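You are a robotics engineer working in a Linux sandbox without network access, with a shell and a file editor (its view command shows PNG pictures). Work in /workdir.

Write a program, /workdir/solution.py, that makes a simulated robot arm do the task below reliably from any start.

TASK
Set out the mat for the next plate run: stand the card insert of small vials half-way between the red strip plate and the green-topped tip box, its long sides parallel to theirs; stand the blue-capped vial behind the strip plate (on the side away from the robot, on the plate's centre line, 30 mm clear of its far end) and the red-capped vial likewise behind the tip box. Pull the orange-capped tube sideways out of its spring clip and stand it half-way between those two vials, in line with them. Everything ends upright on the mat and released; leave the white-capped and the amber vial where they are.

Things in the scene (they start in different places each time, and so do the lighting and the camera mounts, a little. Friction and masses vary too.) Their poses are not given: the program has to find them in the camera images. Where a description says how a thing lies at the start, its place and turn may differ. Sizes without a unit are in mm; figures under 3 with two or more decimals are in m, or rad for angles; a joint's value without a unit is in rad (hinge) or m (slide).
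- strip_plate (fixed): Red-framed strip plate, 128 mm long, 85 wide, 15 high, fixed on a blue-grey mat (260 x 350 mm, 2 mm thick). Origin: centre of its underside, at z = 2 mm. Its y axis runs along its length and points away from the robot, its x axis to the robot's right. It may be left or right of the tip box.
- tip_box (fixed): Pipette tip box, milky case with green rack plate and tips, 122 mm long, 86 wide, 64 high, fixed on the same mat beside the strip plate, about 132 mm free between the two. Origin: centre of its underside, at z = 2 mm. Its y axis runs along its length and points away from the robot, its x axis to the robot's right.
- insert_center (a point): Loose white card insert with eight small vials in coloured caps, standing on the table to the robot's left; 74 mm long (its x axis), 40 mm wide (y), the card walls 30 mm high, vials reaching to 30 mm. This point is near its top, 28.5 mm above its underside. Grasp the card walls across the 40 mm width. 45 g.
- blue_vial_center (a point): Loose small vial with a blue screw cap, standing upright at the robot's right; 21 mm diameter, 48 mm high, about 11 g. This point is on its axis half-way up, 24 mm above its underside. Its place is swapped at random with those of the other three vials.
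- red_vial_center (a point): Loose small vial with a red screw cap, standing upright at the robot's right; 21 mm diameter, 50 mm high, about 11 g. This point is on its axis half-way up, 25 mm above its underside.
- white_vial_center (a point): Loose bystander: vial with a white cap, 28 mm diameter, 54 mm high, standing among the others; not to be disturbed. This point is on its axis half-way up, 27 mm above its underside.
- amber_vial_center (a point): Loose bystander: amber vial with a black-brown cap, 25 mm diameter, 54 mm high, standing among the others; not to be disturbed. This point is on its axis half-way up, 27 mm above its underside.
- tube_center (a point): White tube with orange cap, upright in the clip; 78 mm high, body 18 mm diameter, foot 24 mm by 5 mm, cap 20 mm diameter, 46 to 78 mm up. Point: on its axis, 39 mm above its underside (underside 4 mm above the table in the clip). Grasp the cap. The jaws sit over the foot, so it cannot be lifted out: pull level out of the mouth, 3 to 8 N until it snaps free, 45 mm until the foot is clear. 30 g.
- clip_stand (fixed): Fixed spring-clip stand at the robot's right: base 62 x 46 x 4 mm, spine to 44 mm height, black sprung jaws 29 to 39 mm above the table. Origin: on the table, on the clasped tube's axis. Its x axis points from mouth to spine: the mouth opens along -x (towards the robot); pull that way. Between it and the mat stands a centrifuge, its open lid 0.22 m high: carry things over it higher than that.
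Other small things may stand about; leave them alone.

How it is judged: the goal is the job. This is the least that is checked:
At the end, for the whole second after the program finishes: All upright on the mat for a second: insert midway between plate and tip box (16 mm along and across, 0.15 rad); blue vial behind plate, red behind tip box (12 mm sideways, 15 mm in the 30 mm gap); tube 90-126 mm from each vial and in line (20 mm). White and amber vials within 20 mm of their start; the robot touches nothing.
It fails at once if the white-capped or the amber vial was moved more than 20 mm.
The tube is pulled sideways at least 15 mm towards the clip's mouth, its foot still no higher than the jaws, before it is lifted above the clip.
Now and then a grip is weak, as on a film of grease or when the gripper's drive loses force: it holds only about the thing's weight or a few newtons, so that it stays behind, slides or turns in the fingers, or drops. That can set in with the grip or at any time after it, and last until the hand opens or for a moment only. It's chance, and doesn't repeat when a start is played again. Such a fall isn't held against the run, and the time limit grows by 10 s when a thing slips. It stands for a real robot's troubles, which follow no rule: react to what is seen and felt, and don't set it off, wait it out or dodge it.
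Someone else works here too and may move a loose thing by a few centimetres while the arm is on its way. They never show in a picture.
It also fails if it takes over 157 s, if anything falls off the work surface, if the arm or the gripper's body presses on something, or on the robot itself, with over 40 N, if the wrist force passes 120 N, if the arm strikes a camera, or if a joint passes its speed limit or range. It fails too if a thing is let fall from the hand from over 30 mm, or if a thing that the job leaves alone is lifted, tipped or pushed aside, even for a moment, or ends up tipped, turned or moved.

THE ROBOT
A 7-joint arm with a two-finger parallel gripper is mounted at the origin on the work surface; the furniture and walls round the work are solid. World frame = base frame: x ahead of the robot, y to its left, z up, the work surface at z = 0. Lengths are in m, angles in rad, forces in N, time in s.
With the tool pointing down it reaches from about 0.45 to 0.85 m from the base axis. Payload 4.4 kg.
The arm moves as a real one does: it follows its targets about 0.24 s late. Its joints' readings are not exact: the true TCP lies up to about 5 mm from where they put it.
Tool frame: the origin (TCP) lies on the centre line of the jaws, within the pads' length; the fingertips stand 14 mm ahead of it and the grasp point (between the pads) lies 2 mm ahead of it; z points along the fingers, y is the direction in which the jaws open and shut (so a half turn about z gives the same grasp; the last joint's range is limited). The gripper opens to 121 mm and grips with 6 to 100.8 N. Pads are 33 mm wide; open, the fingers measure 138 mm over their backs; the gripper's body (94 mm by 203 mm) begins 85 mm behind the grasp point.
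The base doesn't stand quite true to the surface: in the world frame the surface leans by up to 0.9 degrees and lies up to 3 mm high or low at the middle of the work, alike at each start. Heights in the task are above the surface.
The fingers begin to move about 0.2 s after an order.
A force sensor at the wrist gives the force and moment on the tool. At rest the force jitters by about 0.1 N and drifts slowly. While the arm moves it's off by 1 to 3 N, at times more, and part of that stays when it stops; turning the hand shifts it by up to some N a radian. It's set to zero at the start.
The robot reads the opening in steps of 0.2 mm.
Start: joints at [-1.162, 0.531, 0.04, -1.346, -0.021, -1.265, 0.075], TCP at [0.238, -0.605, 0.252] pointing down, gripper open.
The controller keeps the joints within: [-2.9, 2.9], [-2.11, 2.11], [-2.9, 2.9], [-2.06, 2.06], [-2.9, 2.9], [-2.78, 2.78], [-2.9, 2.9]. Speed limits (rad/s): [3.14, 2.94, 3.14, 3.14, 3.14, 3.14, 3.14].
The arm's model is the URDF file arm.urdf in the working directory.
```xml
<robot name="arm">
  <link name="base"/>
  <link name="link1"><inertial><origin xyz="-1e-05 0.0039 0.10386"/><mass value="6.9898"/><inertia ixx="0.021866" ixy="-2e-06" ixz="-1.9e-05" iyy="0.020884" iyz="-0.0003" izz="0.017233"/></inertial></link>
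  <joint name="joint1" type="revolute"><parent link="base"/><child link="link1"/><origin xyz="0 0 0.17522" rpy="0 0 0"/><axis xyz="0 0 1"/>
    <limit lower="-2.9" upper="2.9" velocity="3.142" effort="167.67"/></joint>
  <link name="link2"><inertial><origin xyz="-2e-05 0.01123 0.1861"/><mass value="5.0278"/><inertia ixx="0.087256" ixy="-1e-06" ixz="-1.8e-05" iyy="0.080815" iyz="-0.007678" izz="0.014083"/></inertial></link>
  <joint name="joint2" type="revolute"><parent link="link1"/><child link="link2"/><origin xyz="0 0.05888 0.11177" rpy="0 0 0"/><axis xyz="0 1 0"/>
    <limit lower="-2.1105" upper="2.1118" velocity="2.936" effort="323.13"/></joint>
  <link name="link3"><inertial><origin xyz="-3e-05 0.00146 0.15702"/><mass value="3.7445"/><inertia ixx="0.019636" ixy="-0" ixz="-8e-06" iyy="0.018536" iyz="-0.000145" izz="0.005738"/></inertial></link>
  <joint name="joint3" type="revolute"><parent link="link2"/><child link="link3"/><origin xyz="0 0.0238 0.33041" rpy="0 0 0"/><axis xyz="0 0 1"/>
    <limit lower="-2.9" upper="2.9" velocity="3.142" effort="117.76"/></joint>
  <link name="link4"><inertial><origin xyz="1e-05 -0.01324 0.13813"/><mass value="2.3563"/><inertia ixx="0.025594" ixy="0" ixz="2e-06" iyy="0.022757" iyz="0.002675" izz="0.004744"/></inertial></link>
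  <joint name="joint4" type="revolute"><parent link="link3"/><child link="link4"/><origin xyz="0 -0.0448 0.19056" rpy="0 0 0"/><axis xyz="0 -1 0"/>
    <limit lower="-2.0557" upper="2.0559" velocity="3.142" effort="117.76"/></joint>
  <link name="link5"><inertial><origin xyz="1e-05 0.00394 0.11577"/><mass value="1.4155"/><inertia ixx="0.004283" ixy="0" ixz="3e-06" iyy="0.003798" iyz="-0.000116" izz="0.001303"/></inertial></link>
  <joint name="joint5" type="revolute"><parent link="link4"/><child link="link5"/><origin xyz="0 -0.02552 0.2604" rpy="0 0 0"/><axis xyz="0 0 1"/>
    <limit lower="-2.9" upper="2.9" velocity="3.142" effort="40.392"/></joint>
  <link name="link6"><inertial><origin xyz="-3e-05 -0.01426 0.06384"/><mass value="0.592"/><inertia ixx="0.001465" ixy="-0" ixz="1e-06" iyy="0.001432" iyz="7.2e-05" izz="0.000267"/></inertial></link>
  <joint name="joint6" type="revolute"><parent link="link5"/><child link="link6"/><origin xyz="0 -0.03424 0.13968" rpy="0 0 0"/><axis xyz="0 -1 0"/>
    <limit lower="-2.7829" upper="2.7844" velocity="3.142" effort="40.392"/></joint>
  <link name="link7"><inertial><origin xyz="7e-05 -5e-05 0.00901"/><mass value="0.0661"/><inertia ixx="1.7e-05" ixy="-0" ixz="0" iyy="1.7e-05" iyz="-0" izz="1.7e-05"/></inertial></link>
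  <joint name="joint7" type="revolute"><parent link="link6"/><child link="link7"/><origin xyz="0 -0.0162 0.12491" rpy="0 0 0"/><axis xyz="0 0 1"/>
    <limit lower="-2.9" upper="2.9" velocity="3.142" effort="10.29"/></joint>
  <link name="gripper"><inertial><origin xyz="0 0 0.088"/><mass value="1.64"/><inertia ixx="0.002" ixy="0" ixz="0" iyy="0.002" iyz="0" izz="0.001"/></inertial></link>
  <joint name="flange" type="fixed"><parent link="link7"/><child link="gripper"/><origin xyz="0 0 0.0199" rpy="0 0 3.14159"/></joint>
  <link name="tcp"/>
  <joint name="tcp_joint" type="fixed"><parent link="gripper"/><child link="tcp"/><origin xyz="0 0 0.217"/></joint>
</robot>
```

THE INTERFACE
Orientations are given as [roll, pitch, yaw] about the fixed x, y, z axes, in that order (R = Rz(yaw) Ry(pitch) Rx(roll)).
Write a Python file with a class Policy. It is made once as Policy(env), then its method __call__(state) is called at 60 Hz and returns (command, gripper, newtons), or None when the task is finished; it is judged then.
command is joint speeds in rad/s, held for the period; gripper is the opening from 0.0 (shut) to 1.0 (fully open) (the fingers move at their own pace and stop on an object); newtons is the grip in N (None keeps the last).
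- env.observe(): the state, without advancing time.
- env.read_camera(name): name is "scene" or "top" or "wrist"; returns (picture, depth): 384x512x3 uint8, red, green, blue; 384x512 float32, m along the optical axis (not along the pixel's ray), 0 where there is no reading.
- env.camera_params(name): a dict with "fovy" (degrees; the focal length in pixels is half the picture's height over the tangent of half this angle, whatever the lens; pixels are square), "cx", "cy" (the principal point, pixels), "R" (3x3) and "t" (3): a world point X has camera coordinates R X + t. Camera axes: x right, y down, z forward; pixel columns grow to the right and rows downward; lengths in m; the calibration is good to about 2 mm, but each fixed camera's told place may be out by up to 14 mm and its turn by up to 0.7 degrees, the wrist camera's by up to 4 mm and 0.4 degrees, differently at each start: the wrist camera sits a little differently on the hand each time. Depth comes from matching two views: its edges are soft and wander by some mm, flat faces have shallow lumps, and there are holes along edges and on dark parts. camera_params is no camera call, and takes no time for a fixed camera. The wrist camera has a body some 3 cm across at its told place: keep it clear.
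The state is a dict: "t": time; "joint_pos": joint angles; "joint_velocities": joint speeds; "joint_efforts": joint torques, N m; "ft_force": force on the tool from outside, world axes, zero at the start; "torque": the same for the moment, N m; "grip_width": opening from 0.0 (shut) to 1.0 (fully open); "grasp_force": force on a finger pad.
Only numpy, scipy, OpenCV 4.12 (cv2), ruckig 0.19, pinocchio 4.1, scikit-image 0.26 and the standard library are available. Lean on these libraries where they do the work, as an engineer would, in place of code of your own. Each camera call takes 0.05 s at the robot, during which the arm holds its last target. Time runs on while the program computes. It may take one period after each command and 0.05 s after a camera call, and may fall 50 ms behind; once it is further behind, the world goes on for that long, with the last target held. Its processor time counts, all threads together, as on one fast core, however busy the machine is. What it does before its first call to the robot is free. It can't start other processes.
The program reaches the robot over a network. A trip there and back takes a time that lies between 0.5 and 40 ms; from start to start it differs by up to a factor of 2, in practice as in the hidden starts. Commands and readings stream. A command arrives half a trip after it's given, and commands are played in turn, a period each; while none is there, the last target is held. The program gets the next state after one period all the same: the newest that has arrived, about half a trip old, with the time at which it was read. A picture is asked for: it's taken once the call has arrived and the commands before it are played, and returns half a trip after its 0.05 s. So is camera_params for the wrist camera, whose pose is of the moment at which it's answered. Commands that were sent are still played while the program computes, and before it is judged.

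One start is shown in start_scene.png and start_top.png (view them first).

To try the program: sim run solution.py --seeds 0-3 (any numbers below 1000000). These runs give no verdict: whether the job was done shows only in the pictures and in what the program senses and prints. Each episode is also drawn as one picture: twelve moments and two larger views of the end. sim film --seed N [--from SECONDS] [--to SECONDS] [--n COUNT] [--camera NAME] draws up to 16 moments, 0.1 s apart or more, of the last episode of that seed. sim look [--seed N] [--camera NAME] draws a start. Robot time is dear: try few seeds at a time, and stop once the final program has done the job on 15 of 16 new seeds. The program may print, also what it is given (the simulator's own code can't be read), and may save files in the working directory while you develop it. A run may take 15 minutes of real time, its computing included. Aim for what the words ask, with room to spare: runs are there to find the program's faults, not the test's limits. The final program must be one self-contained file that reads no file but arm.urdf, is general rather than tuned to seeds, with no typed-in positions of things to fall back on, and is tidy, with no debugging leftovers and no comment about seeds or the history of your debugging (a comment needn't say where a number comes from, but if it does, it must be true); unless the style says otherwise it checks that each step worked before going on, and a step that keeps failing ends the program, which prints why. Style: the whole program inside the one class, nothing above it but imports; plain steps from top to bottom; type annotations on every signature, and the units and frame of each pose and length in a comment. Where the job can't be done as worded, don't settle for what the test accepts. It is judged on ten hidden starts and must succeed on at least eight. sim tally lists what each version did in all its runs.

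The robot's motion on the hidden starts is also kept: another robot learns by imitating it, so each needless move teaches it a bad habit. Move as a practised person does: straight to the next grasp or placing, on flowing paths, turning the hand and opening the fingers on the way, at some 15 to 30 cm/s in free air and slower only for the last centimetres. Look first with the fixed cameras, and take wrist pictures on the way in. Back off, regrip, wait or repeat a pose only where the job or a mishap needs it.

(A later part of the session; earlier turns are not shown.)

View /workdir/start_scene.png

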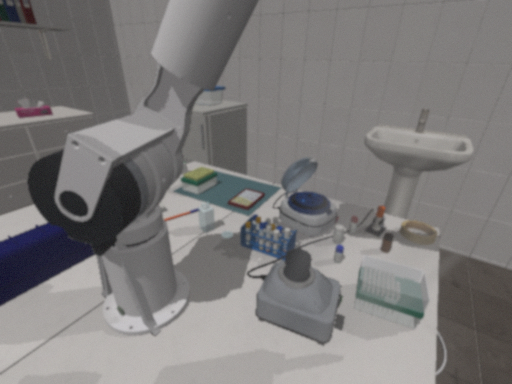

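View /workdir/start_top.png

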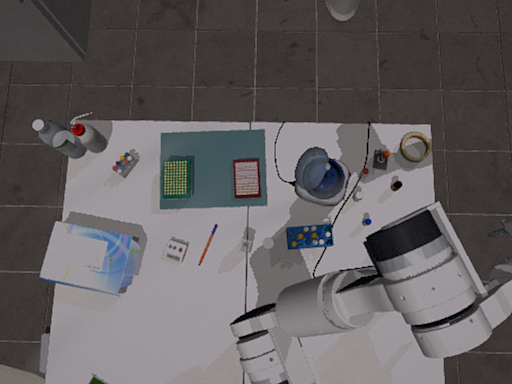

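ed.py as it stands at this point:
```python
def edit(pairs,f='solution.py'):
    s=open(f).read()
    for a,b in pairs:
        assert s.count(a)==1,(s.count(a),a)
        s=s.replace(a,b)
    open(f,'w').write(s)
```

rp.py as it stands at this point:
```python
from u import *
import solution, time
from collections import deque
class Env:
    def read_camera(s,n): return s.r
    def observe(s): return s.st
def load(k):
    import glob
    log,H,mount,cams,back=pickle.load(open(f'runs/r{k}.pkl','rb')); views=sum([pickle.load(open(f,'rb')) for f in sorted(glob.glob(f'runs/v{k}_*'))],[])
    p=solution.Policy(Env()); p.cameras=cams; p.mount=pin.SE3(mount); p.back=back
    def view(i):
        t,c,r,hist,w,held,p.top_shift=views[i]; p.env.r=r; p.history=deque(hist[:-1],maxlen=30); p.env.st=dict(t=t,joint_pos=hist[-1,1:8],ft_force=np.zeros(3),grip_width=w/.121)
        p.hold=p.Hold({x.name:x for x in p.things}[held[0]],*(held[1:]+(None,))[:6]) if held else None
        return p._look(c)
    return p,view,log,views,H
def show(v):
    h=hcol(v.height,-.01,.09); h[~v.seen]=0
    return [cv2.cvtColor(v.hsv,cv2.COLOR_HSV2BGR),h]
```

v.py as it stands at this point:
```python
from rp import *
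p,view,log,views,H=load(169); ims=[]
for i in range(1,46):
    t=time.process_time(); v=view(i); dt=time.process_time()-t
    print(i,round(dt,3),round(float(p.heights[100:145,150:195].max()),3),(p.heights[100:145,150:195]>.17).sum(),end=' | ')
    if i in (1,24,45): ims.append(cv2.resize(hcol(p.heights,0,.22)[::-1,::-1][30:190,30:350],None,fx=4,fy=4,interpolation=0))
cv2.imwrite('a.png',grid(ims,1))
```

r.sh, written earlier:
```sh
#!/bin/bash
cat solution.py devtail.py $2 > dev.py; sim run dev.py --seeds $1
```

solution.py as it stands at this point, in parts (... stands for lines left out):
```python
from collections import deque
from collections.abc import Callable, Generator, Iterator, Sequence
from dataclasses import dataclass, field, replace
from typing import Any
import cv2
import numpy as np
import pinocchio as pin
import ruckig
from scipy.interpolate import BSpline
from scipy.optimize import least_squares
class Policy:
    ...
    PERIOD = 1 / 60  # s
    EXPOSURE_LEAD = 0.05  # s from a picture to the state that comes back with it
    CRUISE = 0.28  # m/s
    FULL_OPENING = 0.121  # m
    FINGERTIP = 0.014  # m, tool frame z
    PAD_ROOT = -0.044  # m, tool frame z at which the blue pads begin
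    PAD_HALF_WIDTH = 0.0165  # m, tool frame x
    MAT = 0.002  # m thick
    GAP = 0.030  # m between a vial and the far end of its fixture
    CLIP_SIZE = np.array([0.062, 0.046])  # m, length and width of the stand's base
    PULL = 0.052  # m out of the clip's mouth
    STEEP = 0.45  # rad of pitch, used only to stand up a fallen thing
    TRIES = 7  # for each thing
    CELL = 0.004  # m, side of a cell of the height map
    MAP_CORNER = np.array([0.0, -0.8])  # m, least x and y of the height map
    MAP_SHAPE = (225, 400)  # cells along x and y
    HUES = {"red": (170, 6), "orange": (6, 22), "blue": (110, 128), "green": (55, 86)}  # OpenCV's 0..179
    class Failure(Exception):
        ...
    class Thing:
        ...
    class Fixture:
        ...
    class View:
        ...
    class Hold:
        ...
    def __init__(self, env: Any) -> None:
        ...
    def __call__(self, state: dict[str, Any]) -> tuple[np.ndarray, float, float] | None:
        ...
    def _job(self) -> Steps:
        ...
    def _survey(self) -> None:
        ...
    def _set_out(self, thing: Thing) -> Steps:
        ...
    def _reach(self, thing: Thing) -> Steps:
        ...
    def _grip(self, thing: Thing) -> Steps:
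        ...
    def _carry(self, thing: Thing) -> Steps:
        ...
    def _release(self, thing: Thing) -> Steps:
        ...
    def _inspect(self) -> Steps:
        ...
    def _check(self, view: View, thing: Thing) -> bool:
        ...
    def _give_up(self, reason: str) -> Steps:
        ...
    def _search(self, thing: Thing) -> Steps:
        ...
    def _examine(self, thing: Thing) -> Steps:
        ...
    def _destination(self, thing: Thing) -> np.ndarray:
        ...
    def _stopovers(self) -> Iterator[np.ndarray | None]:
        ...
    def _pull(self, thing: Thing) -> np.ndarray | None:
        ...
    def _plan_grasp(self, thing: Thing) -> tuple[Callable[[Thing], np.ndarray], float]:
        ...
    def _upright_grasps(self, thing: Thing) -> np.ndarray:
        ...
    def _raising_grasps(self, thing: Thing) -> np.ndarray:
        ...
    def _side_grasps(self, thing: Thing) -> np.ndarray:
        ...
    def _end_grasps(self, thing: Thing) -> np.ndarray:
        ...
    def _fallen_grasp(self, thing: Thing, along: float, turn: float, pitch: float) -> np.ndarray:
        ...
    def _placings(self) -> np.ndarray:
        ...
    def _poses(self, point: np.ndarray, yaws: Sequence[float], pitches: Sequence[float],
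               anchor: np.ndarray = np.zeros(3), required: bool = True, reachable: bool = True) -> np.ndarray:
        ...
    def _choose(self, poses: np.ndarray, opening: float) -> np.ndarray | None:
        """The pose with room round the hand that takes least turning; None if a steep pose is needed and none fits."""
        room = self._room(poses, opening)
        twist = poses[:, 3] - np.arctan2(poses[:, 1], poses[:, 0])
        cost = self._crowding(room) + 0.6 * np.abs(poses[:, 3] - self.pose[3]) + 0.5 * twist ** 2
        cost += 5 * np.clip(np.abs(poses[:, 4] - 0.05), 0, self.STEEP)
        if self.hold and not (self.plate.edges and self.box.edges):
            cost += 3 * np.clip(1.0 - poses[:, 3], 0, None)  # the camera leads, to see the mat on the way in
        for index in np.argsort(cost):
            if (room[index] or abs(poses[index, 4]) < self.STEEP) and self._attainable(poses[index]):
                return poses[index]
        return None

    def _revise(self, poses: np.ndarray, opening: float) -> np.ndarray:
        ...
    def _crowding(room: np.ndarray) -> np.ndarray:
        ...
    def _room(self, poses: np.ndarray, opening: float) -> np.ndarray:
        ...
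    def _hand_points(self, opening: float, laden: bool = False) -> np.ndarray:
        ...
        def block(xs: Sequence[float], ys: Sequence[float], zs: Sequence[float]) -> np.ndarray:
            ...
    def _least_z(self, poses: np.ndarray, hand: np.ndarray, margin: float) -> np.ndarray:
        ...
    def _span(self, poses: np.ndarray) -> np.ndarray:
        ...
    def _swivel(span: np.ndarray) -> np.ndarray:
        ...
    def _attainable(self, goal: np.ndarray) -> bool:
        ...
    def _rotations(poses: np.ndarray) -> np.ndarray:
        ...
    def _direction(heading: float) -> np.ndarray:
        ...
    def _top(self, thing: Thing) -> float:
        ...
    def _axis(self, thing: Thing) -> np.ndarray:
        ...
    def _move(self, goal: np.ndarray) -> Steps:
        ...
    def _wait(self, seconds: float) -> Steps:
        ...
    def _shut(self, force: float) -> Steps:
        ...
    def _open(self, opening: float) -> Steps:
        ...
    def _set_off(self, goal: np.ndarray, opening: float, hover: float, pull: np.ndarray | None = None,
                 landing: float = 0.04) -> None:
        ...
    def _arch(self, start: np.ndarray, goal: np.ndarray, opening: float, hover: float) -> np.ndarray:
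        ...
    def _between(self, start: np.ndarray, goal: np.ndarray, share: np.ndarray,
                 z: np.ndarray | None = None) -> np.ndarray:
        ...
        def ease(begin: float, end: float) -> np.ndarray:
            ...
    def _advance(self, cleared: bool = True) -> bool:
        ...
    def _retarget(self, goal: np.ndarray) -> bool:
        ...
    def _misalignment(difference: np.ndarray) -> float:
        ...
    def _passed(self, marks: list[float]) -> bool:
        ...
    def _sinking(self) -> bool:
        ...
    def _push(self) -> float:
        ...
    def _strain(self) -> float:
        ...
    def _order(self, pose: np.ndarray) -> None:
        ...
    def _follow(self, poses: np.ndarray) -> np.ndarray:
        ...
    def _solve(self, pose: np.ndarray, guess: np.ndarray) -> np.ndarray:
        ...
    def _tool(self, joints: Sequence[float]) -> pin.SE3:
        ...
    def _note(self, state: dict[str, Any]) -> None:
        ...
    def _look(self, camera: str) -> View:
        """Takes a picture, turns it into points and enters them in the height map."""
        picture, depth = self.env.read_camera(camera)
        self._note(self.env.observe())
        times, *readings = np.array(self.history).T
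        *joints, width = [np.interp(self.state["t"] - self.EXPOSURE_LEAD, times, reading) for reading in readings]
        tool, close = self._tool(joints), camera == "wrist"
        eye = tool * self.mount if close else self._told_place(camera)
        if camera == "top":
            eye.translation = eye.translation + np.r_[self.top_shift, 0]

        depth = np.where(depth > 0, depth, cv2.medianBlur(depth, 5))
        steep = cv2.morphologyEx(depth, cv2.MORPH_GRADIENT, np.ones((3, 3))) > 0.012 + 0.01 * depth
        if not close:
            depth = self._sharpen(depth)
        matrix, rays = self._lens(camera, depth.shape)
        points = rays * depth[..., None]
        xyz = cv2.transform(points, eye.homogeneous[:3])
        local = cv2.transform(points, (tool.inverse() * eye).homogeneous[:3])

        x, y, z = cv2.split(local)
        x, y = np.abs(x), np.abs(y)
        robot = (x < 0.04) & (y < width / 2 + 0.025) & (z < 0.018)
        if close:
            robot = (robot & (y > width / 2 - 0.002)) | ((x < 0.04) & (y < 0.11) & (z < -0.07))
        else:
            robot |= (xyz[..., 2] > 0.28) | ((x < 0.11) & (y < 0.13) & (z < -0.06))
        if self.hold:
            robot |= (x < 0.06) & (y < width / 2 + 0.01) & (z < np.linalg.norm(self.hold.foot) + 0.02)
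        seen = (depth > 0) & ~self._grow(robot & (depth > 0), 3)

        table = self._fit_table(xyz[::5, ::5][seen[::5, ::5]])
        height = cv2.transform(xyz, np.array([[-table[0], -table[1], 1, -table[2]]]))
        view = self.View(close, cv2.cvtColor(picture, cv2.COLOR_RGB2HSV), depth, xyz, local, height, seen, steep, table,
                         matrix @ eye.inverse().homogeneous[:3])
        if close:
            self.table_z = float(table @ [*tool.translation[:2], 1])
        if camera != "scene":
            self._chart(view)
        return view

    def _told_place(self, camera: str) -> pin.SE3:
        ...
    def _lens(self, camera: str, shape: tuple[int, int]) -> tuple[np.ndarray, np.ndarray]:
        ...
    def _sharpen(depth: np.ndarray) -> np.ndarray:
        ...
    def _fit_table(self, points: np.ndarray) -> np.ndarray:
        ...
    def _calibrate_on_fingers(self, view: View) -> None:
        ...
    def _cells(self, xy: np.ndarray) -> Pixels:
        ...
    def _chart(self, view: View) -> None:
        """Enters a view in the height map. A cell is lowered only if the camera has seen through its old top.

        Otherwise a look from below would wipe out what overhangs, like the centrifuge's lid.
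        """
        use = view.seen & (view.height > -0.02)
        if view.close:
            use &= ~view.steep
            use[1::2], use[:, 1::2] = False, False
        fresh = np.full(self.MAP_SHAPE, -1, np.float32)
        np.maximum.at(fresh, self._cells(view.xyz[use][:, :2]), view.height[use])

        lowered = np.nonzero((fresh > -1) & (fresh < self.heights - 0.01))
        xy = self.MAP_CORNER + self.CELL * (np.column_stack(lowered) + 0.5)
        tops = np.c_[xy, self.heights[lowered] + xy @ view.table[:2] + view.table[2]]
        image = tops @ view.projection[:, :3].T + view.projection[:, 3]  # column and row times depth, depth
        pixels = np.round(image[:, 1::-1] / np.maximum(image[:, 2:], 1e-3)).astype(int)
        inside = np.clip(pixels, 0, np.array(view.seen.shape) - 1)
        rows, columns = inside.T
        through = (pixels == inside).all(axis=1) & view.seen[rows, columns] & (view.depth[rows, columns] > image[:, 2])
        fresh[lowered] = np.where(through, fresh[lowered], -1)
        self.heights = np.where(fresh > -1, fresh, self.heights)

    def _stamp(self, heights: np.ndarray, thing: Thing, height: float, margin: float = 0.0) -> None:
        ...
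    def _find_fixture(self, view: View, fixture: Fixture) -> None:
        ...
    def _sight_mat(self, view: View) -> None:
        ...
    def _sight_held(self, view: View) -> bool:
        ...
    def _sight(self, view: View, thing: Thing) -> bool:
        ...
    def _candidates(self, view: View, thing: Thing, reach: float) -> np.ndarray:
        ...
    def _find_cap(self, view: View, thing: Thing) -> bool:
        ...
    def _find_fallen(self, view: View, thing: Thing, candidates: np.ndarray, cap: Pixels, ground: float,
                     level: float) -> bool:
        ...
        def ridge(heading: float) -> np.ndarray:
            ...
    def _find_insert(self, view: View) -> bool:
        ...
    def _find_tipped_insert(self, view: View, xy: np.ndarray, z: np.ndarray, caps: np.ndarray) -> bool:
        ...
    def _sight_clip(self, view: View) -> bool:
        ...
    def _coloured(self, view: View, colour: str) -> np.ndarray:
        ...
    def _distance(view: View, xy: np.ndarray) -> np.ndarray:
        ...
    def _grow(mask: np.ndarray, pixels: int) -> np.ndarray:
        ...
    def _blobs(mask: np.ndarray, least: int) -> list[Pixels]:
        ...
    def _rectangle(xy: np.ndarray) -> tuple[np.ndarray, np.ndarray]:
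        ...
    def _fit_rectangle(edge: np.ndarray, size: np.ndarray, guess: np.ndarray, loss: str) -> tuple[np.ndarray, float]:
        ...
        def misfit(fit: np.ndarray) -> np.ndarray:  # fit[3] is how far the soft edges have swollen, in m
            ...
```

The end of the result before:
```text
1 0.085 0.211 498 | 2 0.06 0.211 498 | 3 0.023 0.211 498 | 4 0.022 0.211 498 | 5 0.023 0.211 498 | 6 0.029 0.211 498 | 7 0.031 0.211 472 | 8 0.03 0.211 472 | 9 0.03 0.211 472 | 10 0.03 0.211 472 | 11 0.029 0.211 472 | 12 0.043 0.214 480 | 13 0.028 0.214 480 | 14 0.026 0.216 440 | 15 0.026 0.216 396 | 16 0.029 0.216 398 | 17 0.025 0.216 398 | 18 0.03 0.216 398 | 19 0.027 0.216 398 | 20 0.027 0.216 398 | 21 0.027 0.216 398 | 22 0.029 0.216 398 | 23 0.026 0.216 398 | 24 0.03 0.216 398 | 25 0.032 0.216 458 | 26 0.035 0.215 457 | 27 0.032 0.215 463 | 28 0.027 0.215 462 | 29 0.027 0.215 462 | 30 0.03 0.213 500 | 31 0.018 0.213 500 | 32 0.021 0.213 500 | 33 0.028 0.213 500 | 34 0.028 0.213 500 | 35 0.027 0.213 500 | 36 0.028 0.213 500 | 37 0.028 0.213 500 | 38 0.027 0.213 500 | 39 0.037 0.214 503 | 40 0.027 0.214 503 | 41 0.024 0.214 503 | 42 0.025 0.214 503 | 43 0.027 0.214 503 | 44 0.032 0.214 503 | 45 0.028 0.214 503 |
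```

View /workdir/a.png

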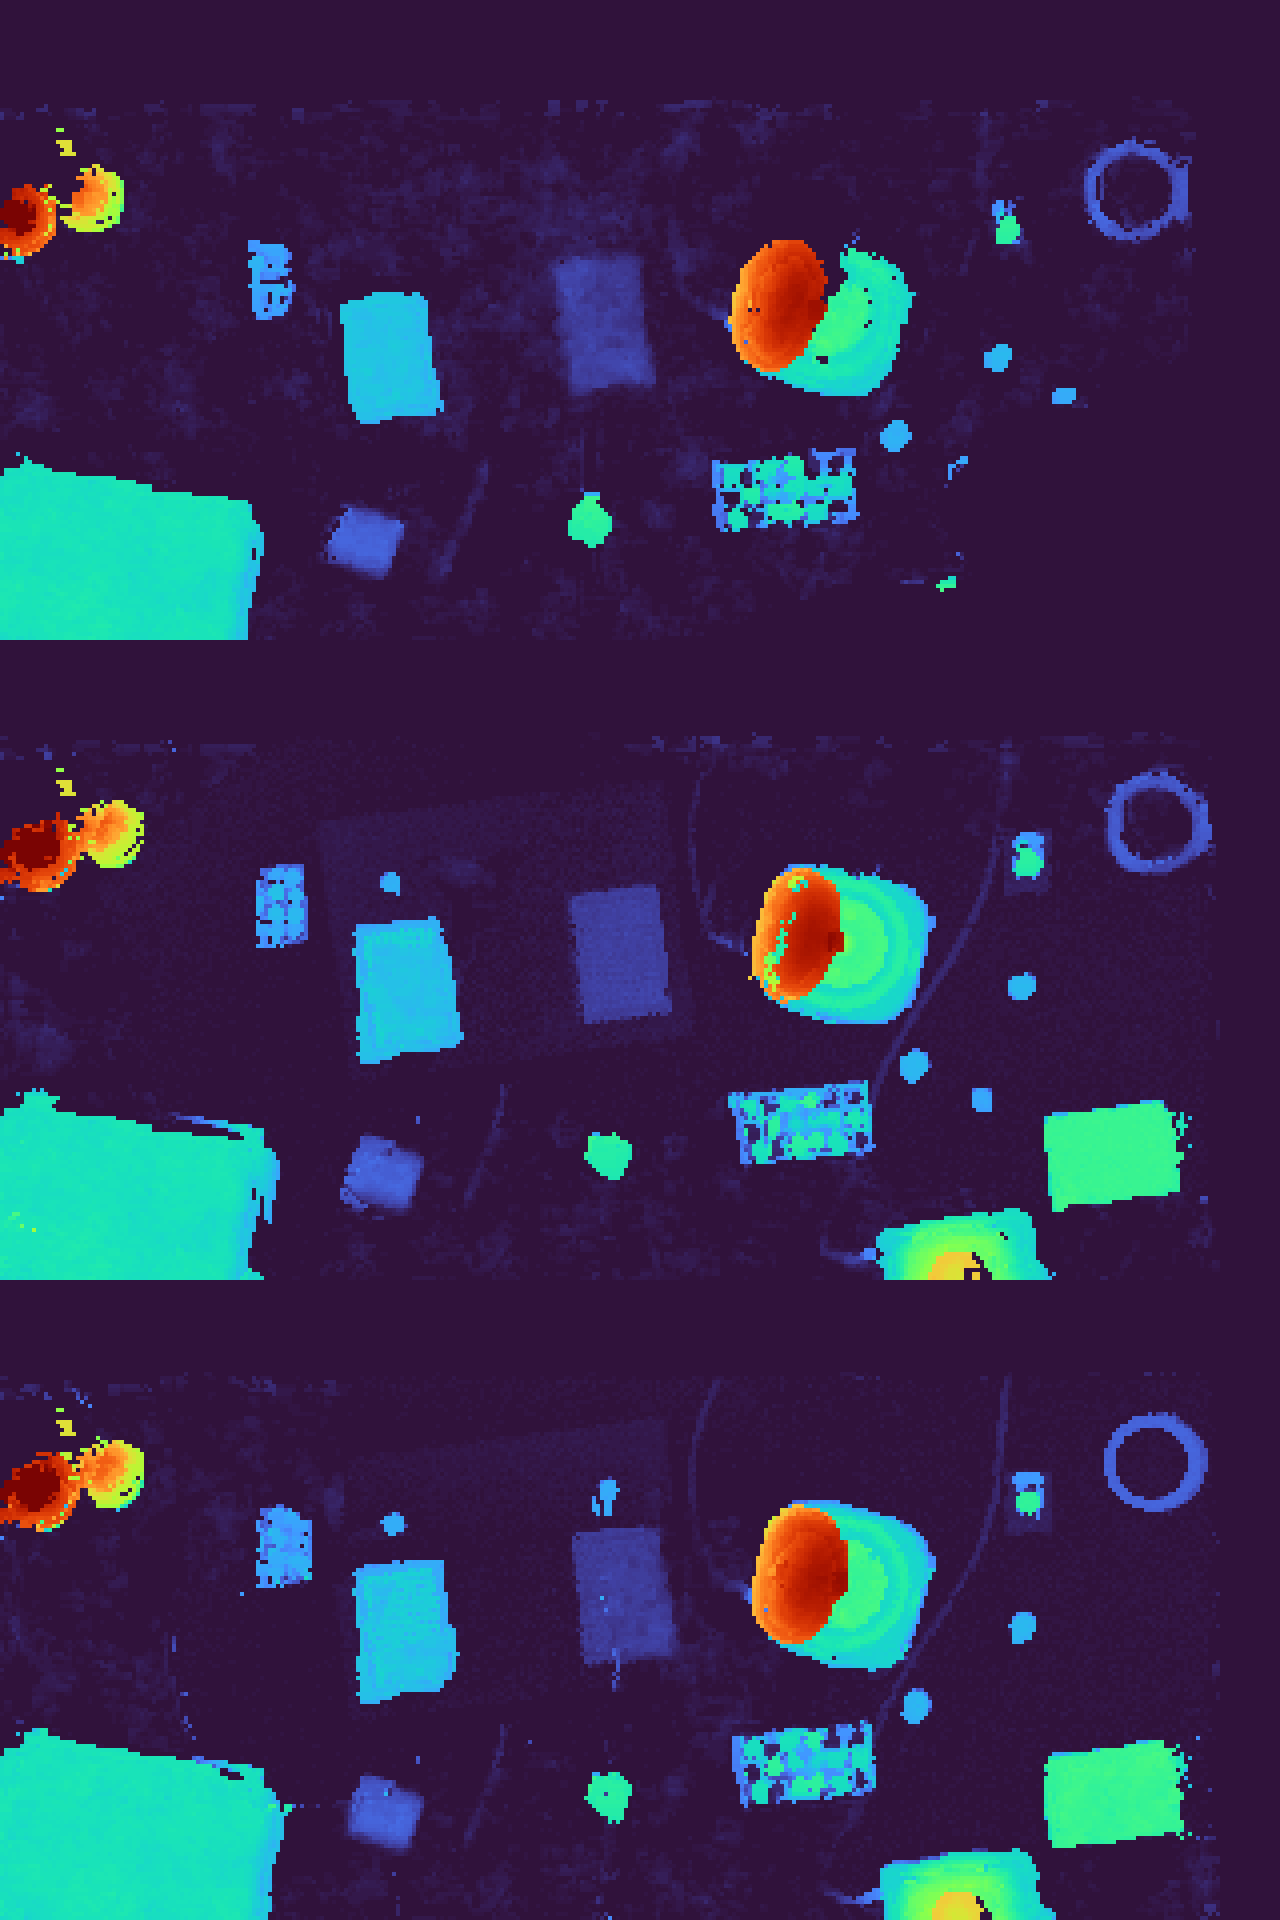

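```bash
cd /workdir; python3 - <<'E'
from ed import edit
edit([
("""        through = (pixels == inside).all(axis=1) & view.seen[rows, columns] & (view.depth[rows, columns] > image[:, 2])
""","""        through = (pixels == inside).all(axis=1) & view.seen[rows, columns]
        through &= view.depth[rows, columns] > image[:, 2] + 0.005
"""),
("cost += 5 * np.clip(np.abs(poses[:, 4] - 0.05), 0, self.STEEP)","cost += 10 * np.clip(np.abs(poses[:, 4] - 0.03), 0, self.STEEP)"),
("robot & (depth > 0), 3)","robot & (depth > 0), 3 if close else 4)"),
])
E
rm runs/*; ./r.sh 30-37 | cut -c1-170
```

```text
seed 30: ran (36.28 s, 0.06 s of it while the program computed)
  peaks (forces smoothed over 0.04 s; joint_speed as a share of its limit): {'wrist_N': 16.29, 'joint_speed': 0.44}
  printed:
    0.11 go [ 0.4498 -0.4409  0.0222 -1.0472  0.     -0.    ] lid 0.212 len 0.39 top 0.252 op 0.041 room 0.004
    3.09 go [ 0.5325  0.0447  0.0294  1.0684  0.     -0.    ] lid 0.212 len 0.84 top 0.286 op 0.036 room 0.012
    7.76 go [ 0.3894 -0.2725  0.0301  0.5236  0.     -0.3123] lid 0.214 len 0.71 top 0.277 op 0.041 room 0.004
    11.94 go [ 0.5464  0.2686  0.0272  0.518   0.     -0.    ] lid 0.218 len 0.86 top 0.279 op 0.036 room 0.024
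    16.66 go [ 0.5467 -0.3778  0.0652 -1.5708  0.     -0.    ] lid 0.211 len 0.91 top 0.279 op 0.040 room 0.008
    21.54 go [ 0.5481  0.1602  0.0626 -0.2489  0.     -0.    ] lid 0.211 len 0.92 top 0.315 op 0.034 room 0.024
    27.02 go [ 0.5133  0.4315  0.0242  0.0596  0.     -0.    ] lid 0.213 len 0.48 top 0.195 op 0.060 room 0.004
    30.40 go [ 0.4447  0.1591  0.0278  0.0122  0.     -0.3467] lid 0.213 len 0.41 top 0.128 op 0.057 room 0.024
    33.55 go [ 0.4447  0.1591  0.152   0.0122  0.     -0.3537] lid 0.214 len 0.13 top 0.152 op 0.057 room 0.024
    The mat is set out.
    34.88 END insert True [ 1.0733 -0.1474] -0.01 1
    34.88 END blue vial True [-0.5071 -0.9674]  1
    34.88 END red vial True [0.7632 0.5239]  1
    34.88 END tube True [0.0719 0.6391]  1
    saved 834
    grip events [] maxF (17.6, 33.5)
seed 31: ran (38.75 s, 0.13 s of it while the program computed)
  peaks (forces smoothed over 0.04 s; joint_speed as a share of its limit): {'wrist_N': 9.83, 'joint_speed': 0.44}; upsets: ['insert was moved 18 mm at 17.5 s']
  printed:
    0.11 go [ 0.3741 -0.2465  0.0227 -1.0472  0.     -0.5947] lid 0.216 len 0.65 top 0.357 op 0.041 room 0.0
    4.39 go [ 0.5935  0.0332  0.0272  0.9967  0.     -0.    ] lid 0.216 len 0.77 top 0.284 op 0.036 room 0.024
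    8.59 sight 12 top tube True [ 0.5507 -0.3578  0.0019] hd 0.000 lean 0.00 [ 0.5507 -0.3578  0.    ]
    8.79 go [ 0.4029 -0.4599  0.0319 -0.2618  0.     -0.    ] lid 0.213 len 0.84 top 0.276 op 0.041 room 0.004
    13.43 go [ 0.5769  0.2459  0.0288 -0.2492  0.     -0.    ] lid 0.216 len 1.03 top 0.286 op 0.036 room 0.016
    18.78 go [ 0.5504 -0.3569  0.0654 -1.5708  0.     -0.    ] lid 0.216 len 0.86 top 0.263 op 0.040 room 0.008
    23.57 go [ 0.5777  0.1353  0.0629 -0.2765  0.     -0.    ] lid 0.216 len 0.87 top 0.312 op 0.034 room 0.024
    28.82 go [ 0.456   0.4017  0.0157 -0.3202  0.     -0.    ] lid 0.215 len 0.50 top 0.197 op 0.060 room 0.004
    30.85 sight 40 wrist insert True [0.4459 0.4188 0.0014] hd -0.352 lean 0.00 
    32.62 go [ 0.4739  0.1373  0.0262 -0.0147  0.     -0.1431] lid 0.215 len 0.46 top 0.165 op 0.057 room 0.024
    35.94 go [ 0.4739  0.1373  0.1513 -0.0147  0.     -0.1466] lid 0.214 len 0.13 top 0.151 op 0.057 room 0.024
    The mat is set out.
    37.27 END insert True [-0.0028 -1.144 ] -0.009 1
    37.27 END blue vial True [ 0.0832 -1.4811]  1
    37.27 END red vial True [-0.1161 -2.5947]  1
    37.27 END tube True [-0.6035  0.9336]  1
    saved 141
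    grip events [] maxF (10.7, 23.8)
seed 32: ran (36.98 s, 0.12 s of it while the program computed)
  peaks (forces smoothed over 0.04 s; joint_speed as a share of its limit): {'wrist_N': 17.76, 'joint_speed': 0.45}
  printed:
    0.11 go [ 0.4982 -0.3757  0.0245 -1.309   0.     -0.    ] lid 0.213 len 0.46 top 0.252 op 0.041 room 0.004
    1.39 sight 2 wrist red vial True [ 0.4977 -0.4036 -0.0029] hd 0.000 lean 0.00 
    3.36 go [ 0.5548  0.1031  0.0299  1.0007  0.     -0.    ] lid 0.213 len 0.86 top 0.281 op 0.036 room 0.012
    7.91 sight 12 top insert True [0.5945 0.3883 0.0017] hd -0.349 lean 0.00 
    7.91 sight 12 top tube True [ 0.5829 -0.3306  0.0016] hd 0.000 lean 0.00 [ 0.5829 -0.3306  0.    ]
    8.11 go [ 0.3799 -0.375   0.0296  0.2618  0.     -0.    ] lid 0.214 len 0.82 top 0.276 op 0.041 room 0.004
    12.66 go [ 0.5718  0.3001  0.0265  0.2044  0.     -0.    ] lid 0.217 len 0.99 top 0.288 op 0.036 room 0.024
    17.89 go [ 0.5828 -0.3295  0.0648 -1.5708  0.     -0.    ] lid 0.213 len 0.87 top 0.258 op 0.040 room 0.008
    22.68 go [ 0.5655  0.1895  0.0624 -0.3219  0.     -0.    ] lid 0.213 len 0.87 top 0.311 op 0.034 room 0.024
    27.95 go [ 0.5945  0.3883  0.0237 -0.3486  0.     -0.    ] lid 0.214 len 0.40 top 0.185 op 0.060 room 0.004
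    31.10 go [ 0.4613  0.1952  0.0282 -0.0607  0.     -0.0662] lid 0.214 len 0.40 top 0.142 op 0.057 room 0.024
    34.18 go [ 0.4613  0.1952  0.1515 -0.0607  0.     -0.0741] lid 0.212 len 0.13 top 0.151 op 0.057 room 0.024
    The mat is set out.
    35.51 END insert True [ 0.6754 -0.6191] 0.002 1
    35.51 END blue vial True [0.9209 0.173 ]  1
    35.51 END red vial True [-0.8501 -1.2569]  1
    35.51 END tube True [-0.485   0.3838]  1
    saved 251
    grip events [] maxF (20.7, 34.0)
seed 33: ran (37.72 s, 0.07 s of it while the program computed)
  peaks (forces smoothed over 0.04 s; joint_speed as a share of its limit): {'wrist_N': 8.46, 'joint_speed': 0.45}; upsets: ['insert was moved 18 mm at 7.3 s']
  printed:
    0.12 go [ 0.4646 -0.4013  0.0262 -1.0472  0.     -0.    ] lid 0.212 len 0.42 top 0.252 op 0.041 room 0.004
    3.26 go [ 0.5641  0.2784  0.0305  0.916   0.     -0.    ] lid 0.212 len 0.99 top 0.291 op 0.036 room 0.012
    8.53 go [ 0.377  -0.2402  0.0319  0.7854  0.     -0.5839] lid 0.210 len 0.85 top 0.278 op 0.041 room 0.0
    13.28 go [ 0.5518  0.0711  0.0281  0.7088  0.     -0.    ] lid 0.216 len 0.71 top 0.284 op 0.036 room 0.024
    17.56 go [ 0.5585 -0.3278  0.0648 -1.5708  0.     -0.    ] lid 0.211 len 0.78 top 0.268 op 0.040 room 0.008
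    22.27 go [ 0.5604  0.1759  0.0639 -0.3571  0.     -0.    ] lid 0.211 len 0.88 top 0.317 op 0.034 room 0.024
    27.62 go [ 0.5503  0.462   0.0289  0.1884 -0.2    -0.    ] lid 0.212 len 0.48 top 0.196 op 0.060 room 0.004
    31.12 go [ 0.4585  0.1853  0.0314 -0.0964 -0.2014 -0.7516] lid 0.212 len 0.46 top 0.160 op 0.057 room 0.024
    34.52 go [ 0.458   0.1854  0.151  -0.0964  0.     -0.    ] lid 0.210 len 0.24 top 0.152 op 0.057 room 0.024
    The mat is set out.
    36.29 END insert True [ 1.6995 -0.9583] 0.029 1
    36.29 END blue vial True [-1.4527  0.4352]  1
    36.29 END red vial True [-0.801  -2.2017]  1
    36.29 END tube True [-1.1371  0.8289]  1
    saved 554
    grip events [(13.55, 11.6, 20.3)] maxF (9.5, 22.5)
seed 34: ran (36.48 s, 0.1 s of it while the program computed)
  peaks (forces smoothed over 0.04 s; joint_speed as a share of its limit): {'wrist_N': 8.61, 'joint_speed': 0.45}
  printed:
    0.11 go [ 0.4678 -0.3524  0.0253 -1.309   0.     -0.    ] lid 0.211 len 0.46 top 0.252 op 0.041 room 0.004
    3.33 go [ 0.5895  0.0711  0.0304  1.0868  0.     -0.    ] lid 0.211 len 0.85 top 0.280 op 0.036 room 0.012
    8.02 go [ 0.4033 -0.2717  0.0312  0.7854  0.     -0.2033] lid 0.213 len 0.74 top 0.277 op 0.041 room 0.0
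    12.30 go [ 0.5918  0.3006  0.0279  0.8466  0.     -0.    ] lid 0.217 len 0.90 top 0.289 op 0.036 room 0.024
    17.22 go [ 0.5964 -0.3574  0.0657 -1.5708  0.     -0.    ] lid 0.212 len 0.88 top 0.245 op 0.040 room 0.008
    22.23 go [ 0.5958  0.1906  0.0633 -0.206   0.     -0.    ] lid 0.212 len 0.87 top 0.302 op 0.034 room 0.024
    27.51 go [ 0.5628  0.3933  0.022   0.0089  0.     -0.    ] lid 0.212 len 0.41 top 0.185 op 0.060 room 0.008
    30.71 go [ 0.493   0.1859  0.0281  0.0558  0.     -0.    ] lid 0.212 len 0.37 top 0.134 op 0.057 room 0.024
    33.70 go [0.493  0.1859 0.1524 0.0558 0.     0.    ] lid 0.213 len 0.13 top 0.152 op 0.057 room 0.024
    The mat is set out.
    35.02 END insert True [ 0.7148 -0.8086] 0.002 1
    35.02 END blue vial True [ 0.2289 -2.207 ]  1
    35.02 END red vial True [-0.484  -1.3066]  1
    35.02 END tube True [-0.796   1.1158]  1
    saved 330
    grip events [] maxF (9.1, 22.5)
seed 35: ran (36.95 s)
  peaks (forces smoothed over 0.04 s; joint_speed as a share of its limit): {'wrist_N': 6.57, 'joint_speed': 0.36}; upsets: ['insert was moved 22 mm at 15.3 s']
  printed:
    0.12 go [ 0.427  -0.3885  0.0222 -1.0472  0.     -0.    ] lid 0.212 len 0.41 top 0.252 op 0.041 room 0.004
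    3.21 go [ 0.5466  0.0739  0.0299  0.6467  0.     -0.    ] lid 0.212 len 0.82 top 0.286 op 0.036 room 0.016
    7.87 go [ 0.4436 -0.2951  0.0306  0.      0.     -0.    ] lid 0.213 len 0.73 top 0.281 op 0.041 room 0.008
    12.14 go [ 0.5203  0.2867  0.0278  0.1555  0.     -0.    ] lid 0.216 len 0.89 top 0.289 op 0.036 room 0.024
    17.05 go [ 0.5178 -0.3371  0.0652 -1.5708  0.     -0.    ] lid 0.212 len 0.88 top 0.273 op 0.040 room 0.008
    22.44 go [ 0.5357  0.1793  0.0631 -0.3908  0.     -0.    ] lid 0.212 len 0.89 top 0.317 op 0.034 room 0.024
    27.82 go [ 0.5523  0.4274  0.0242 -0.2514  0.     -0.    ] lid 0.214 len 0.44 top 0.186 op 0.056 room 0.0
    29.12 sight 39 wrist insert True [0.5681 0.411  0.0036] hd -0.181 lean 0.00 
    31.10 go [ 0.4338  0.1656  0.0279  0.1327  0.     -0.4244] lid 0.214 len 0.41 top 0.128 op 0.057 room 0.024
    34.27 go [ 0.4338  0.1656  0.1519  0.1327  0.     -0.4306] lid 0.214 len 0.13 top 0.152 op 0.057 room 0.024
    The mat is set out.
    35.59 END insert True [ 0.5299 -0.1259] -0.03 1
    35.59 END blue vial True [-1.6743  1.0643]  1
    35.59 END red vial True [-1.5003  0.2459]  1
    35.59 END tube True [2.178  0.0907]  1
    saved 960
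    grip events [(22.57, 30.4, 17.6), (22.59, 26.6, 17.8)] maxF (7.1, 12.4)
seed 36: ran (37.5 s, 0.07 s of it while the program computed)
  peaks (forces smoothed over 0.04 s; joint_speed as a share of its limit): {'wrist_N': 10.98, 'joint_speed': 0.45}
  printed:
    0.11 go [ 0.4539 -0.4367  0.0236 -1.0472  0.     -0.    ] lid 0.213 len 0.42 top 0.252 op 0.041 room 0.004
    3.17 go [ 0.5293  0.2389  0.0302  0.9973  0.     -0.    ] lid 0.213 len 0.98 top 0.284 op 0.036 room 0.012
    8.37 go [ 0.382  -0.4593  0.031  -0.2618  0.     -0.    ] lid 0.210 len 1.01 top 0.270 op 0.041 room 0.004
    13.60 go [ 0.5323  0.0297  0.0272  0.5163  0.     -0.    ] lid 0.216 len 0.84 top 0.286 op 0.036 room 0.024
    18.27 go [ 0.5224 -0.3554  0.0644 -1.5708  0.     -0.    ] lid 0.214 len 0.76 top 0.276 op 0.040 room 0.008
    22.91 go [ 0.5376  0.137   0.0633 -0.2885  0.     -0.    ] lid 0.214 len 0.90 top 0.322 op 0.034 room 0.024
    28.29 go [ 0.4916  0.3766  0.0265  0.0729  0.     -0.    ] lid 0.214 len 0.44 top 0.187 op 0.060 room 0.004
    31.52 go [ 0.4338  0.1388  0.0275 -0.0285  0.     -0.5113] lid 0.214 len 0.44 top 0.166 op 0.057 room 0.024
    34.75 go [ 0.4338  0.1388  0.1515 -0.0285  0.     -0.5176] lid 0.211 len 0.13 top 0.152 op 0.057 room 0.024
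    The mat is set out.
    36.08 END insert True [ 0.7977 -0.5273] 0.001 1
    36.08 END blue vial True [-0.2788  1.0578]  1
    36.08 END red vial True [ 0.4731 -0.0788]  1
    36.08 END tube True [-0.0414  2.0192]  1
    saved 276
    grip events [] maxF (11.4, 23.2)
seed 37: ran (40.33 s, 0.09 s of it while the program computed)
  peaks (forces smoothed over 0.04 s; joint_speed as a share of its limit): {'wrist_N': 11.67, 'joint_speed': 0.44}
  printed:
    0.11 go [ 0.4509 -0.4008  0.0195 -1.0472  0.     -0.    ] lid 0.213 len 0.43 top 0.252 op 0.041 room 0.004
    3.23 go [ 0.5487  0.0954  0.0271  1.1113  0.     -0.    ] lid 0.213 len 0.86 top 0.284 op 0.036 room 0.024
    3.88 give up at [ 0.4407 -0.402   0.117  -1.0454  0.      0.    ] 0.763
    The blue vial has slipped.
    4.82 sight 7 wrist blue vial True [ 0.4395 -0.4091 -0.003 ] hd 0.000 lean 0.00 
    4.87 go [ 0.4395 -0.4091  0.025  -1.0472  0.     -0.    ] lid 0.213 len 0.13 top 0.154 op 0.041 room 0.004
    6.87 go [ 0.5487  0.0955  0.0271  1.1113  0.     -0.    ] lid 0.213 len 0.86 top 0.284 op 0.036 room 0.024
    11.59 go [ 0.3932 -0.2825  0.0313  0.      0.     -0.223 ] lid 0.213 len 0.74 top 0.277 op 0.041 room 0.008
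    15.89 go [ 0.5267  0.3085  0.029   0.0622  0.     -0.    ] lid 0.217 len 0.90 top 0.280 op 0.036 room 0.024
    20.78 go [ 0.5136 -0.3367  0.0646 -1.5708  0.     -0.    ] lid 0.215 len 0.91 top 0.278 op 0.040 room 0.008
    25.67 go [ 0.5346  0.1968  0.0623 -0.2219  0.     -0.    ] lid 0.215 len 0.92 top 0.321 op 0.034 room 0.024
    31.12 go [ 0.5228  0.4285  0.024  -0.5124  0.     -0.    ] lid 0.214 len 0.43 top 0.185 op 0.060 room 0.004
    34.27 go [ 0.4306  0.1927  0.0278  0.0399  0.     -0.3524] lid 0.214 len 0.45 top 0.171 op 0.057 room 0.024
    37.57 go [ 0.4306  0.1927  0.1493  0.0416  0.     -0.3602] lid 0.214 len 0.13 top 0.149 op 0.057 room 0.024
    The mat is set out.
    38.88 END insert True [ 0.7468 -2.1989] 0.048 1
    38.88 END blue vial True [-0.5711 -0.0907]  2
    38.88 END red vial True [ 0.6262 -1.9677]  1
    38.88 END tube True [-0.377   0.4448]  1
    saved 698
    grip events [(3.33, 11.1, 20.2), (3.34, 6.2, 20.3), (3.74, 0.2, 18.8)] maxF (13.0, 25.9)
seed 30 drawn, picture: /workdir/pics/film_57_30.png
seed 31 drawn, picture: /workdir/pics/film_57_31.png
seed 32 drawn, picture: /workdir/pics/film_57_32.png
seed 33 drawn, picture: /workdir/pics/film_57_33.png
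seed 34 drawn, picture: /workdir/pics/film_57_34.png
seed 35 drawn, picture: /workdir/pics/film_57_35.png
seed 36 drawn, picture: /workdir/pics/film_57_36.png
seed 37 drawn, picture: /workdir/pics/film_57_37.png
8 run
```

```bash
cd /workdir; cat > v.py <<'E'
from rp import *
import glob
# independent layout check from colour edges in the last wrist picture
for f in sorted(glob.glob('runs/r*.pkl')):
    p,view,log,views,H=load(f[6:-4]); i=max(j for j,x in enumerate(views) if x[1]=='wrist'); v=view(i); out=[]
    def caps(c,h):
        b=[b for b in p._blobs(p._coloured(v,c)&(abs(v.height-h)<.004),150)]; b=max(b,key=lambda b:v.xyz[b][:,0].mean()); return v.xyz[b][:,:2].mean(0)
    B,R,T=caps('blue',.0495),caps('red',.0515),caps('orange',.0795)
    for c,lo,hi,P in (('red',.008,.025,B),('green',.045,.07,R)):
        m=p._coloured(v,c)&(v.height>lo)&(v.height<hi)&~v.steep&(p._distance(v,P)>.025)&(p._distance(v,P)<.19)
        b=max(p._blobs(p._grow(m,3),100),key=lambda b:len(b[0])); ps,sz=p._rectangle(v.xyz[b][m[b],:2])
        if abs(ps[2])>.8: ps[2]-=np.sign(ps[2])*np.pi/2; sz=sz[::-1]
        d=(P-ps[:2])@pin.rpy.rpyToMatrix(0,0,ps[2])[:2,:2]; out+=[c,'gap',round((d[0]-sz[0]/2-.0105)*1000,1),'side',round(d[1]*1000,1),(sz*1000).round()]
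    print(f,*out,'tube',np.round([np.linalg.norm(T-B)*1000,np.linalg.norm(T-R)*1000,np.linalg.norm(T-(B+R)/2)*1000],1))
p,view,log,views,H=load(141); view(0); view(1)
a=cv2.resize(hcol(p.heights,0,.3)[::-1,::-1][30:,150:],None,fx=3,fy=3,interpolation=0)
p,view,log,views,H=load(834)
t=np.array([l[0]['t'] for l in log]); P=np.array([fk(l[0]['joint_pos'])[:3,3] for l in log]); sp=np.linalg.norm(P[4:]-P[:-4],axis=1)/(t[4:]-t[:-4])
im=np.full((585,1200,3),255,np.uint8)
cv2.polylines(im,[np.c_[t[2:-2]*33,280-sp*800].astype(np.int32)],False,(200,0,0))
for g in (.1,.2,.3): cv2.line(im,(0,int(280-g*800)),(1200,int(280-g*800)),(200,200,200))
cv2.polylines(im,[np.c_[520-P[:,1]*850,575-P[:,2]*850].astype(np.int32)],False,(0,0,200))
cv2.imwrite('a.png',np.hstack([a,im]))
E
python3 v.py
```

View /workdir/a.png

```text
runs/r141.pkl red gap 30.7 side 0.6 [118.  88.] green gap 32.1 side -4.6 [102.  86.] tube [110.4 107.7   1.4]
runs/r251.pkl red gap 31.3 side 1.5 [123.  86.] green gap 29.8 side 3.4 [90. 85.] tube [110.3 111.7   1.1]
runs/r276.pkl red gap 30.0 side 3.4 [121.  87.] green gap 31.5 side 1.3 [103.  84.] tube [109.2 104.7   2.3]
runs/r330.pkl red gap 31.1 side -1.6 [127.  86.] green gap 30.4 side -1.1 [72. 85.] tube [107.1 109.    1.5]
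runs/r554.pkl red gap 29.9 side 2.4 [117.  87.] green gap 30.6 side -2.1 [101.  86.] tube [105.9 103.7   1.7]
runs/r698.pkl red gap 30.4 side 2.1 [123.  87.] green gap 31.8 side -1.7 [104.  85.] tube [110.7 109.    0.9]
runs/r834.pkl red gap 29.7 side -0.8 [127.  86.] green gap 30.9 side 0.3 [73. 86.] tube [106.2 108.6   1.2]
runs/r960.pkl red gap 27.9 side 0.8 [125.  86.] green gap 28.7 side 1.8 [87. 87.] tube [108.2 108.3   2.1]
```

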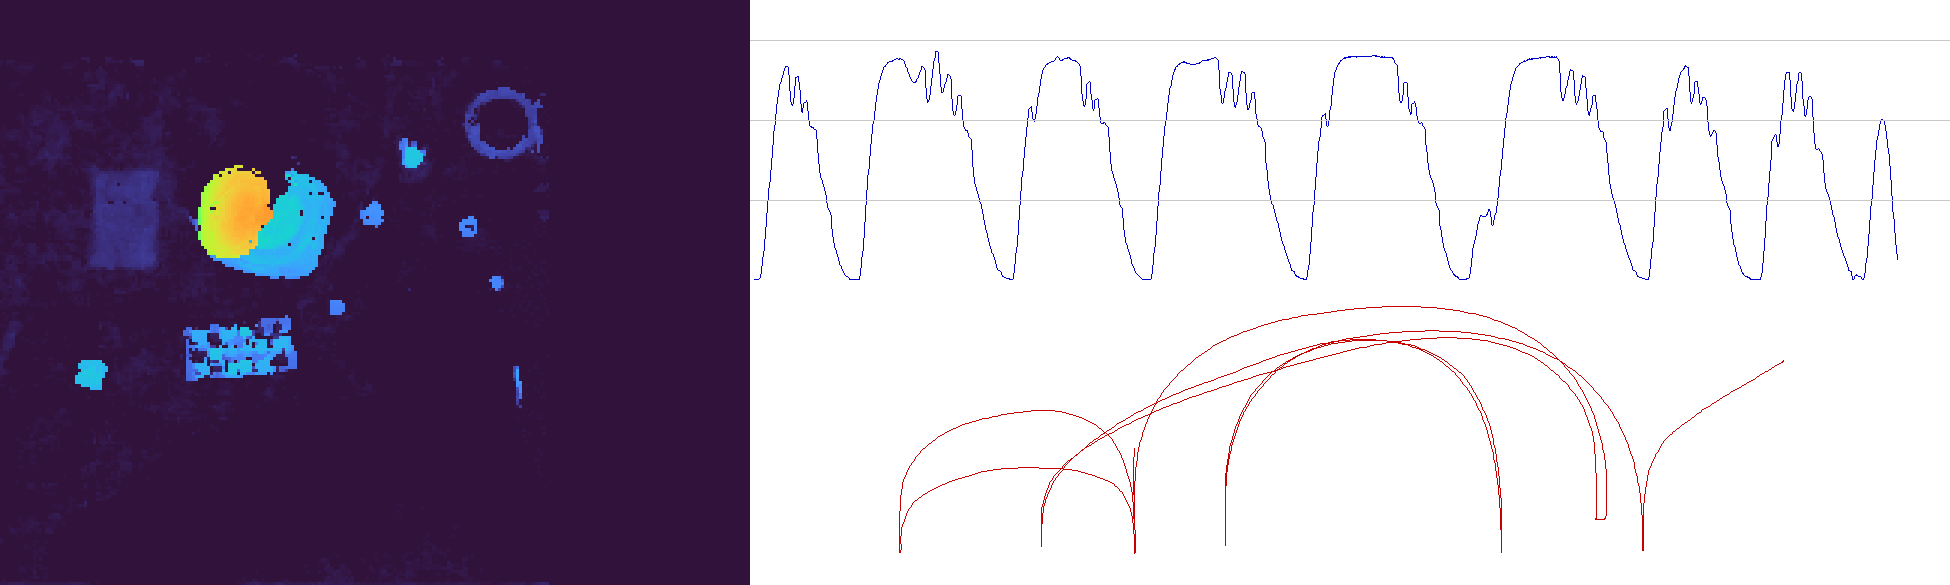

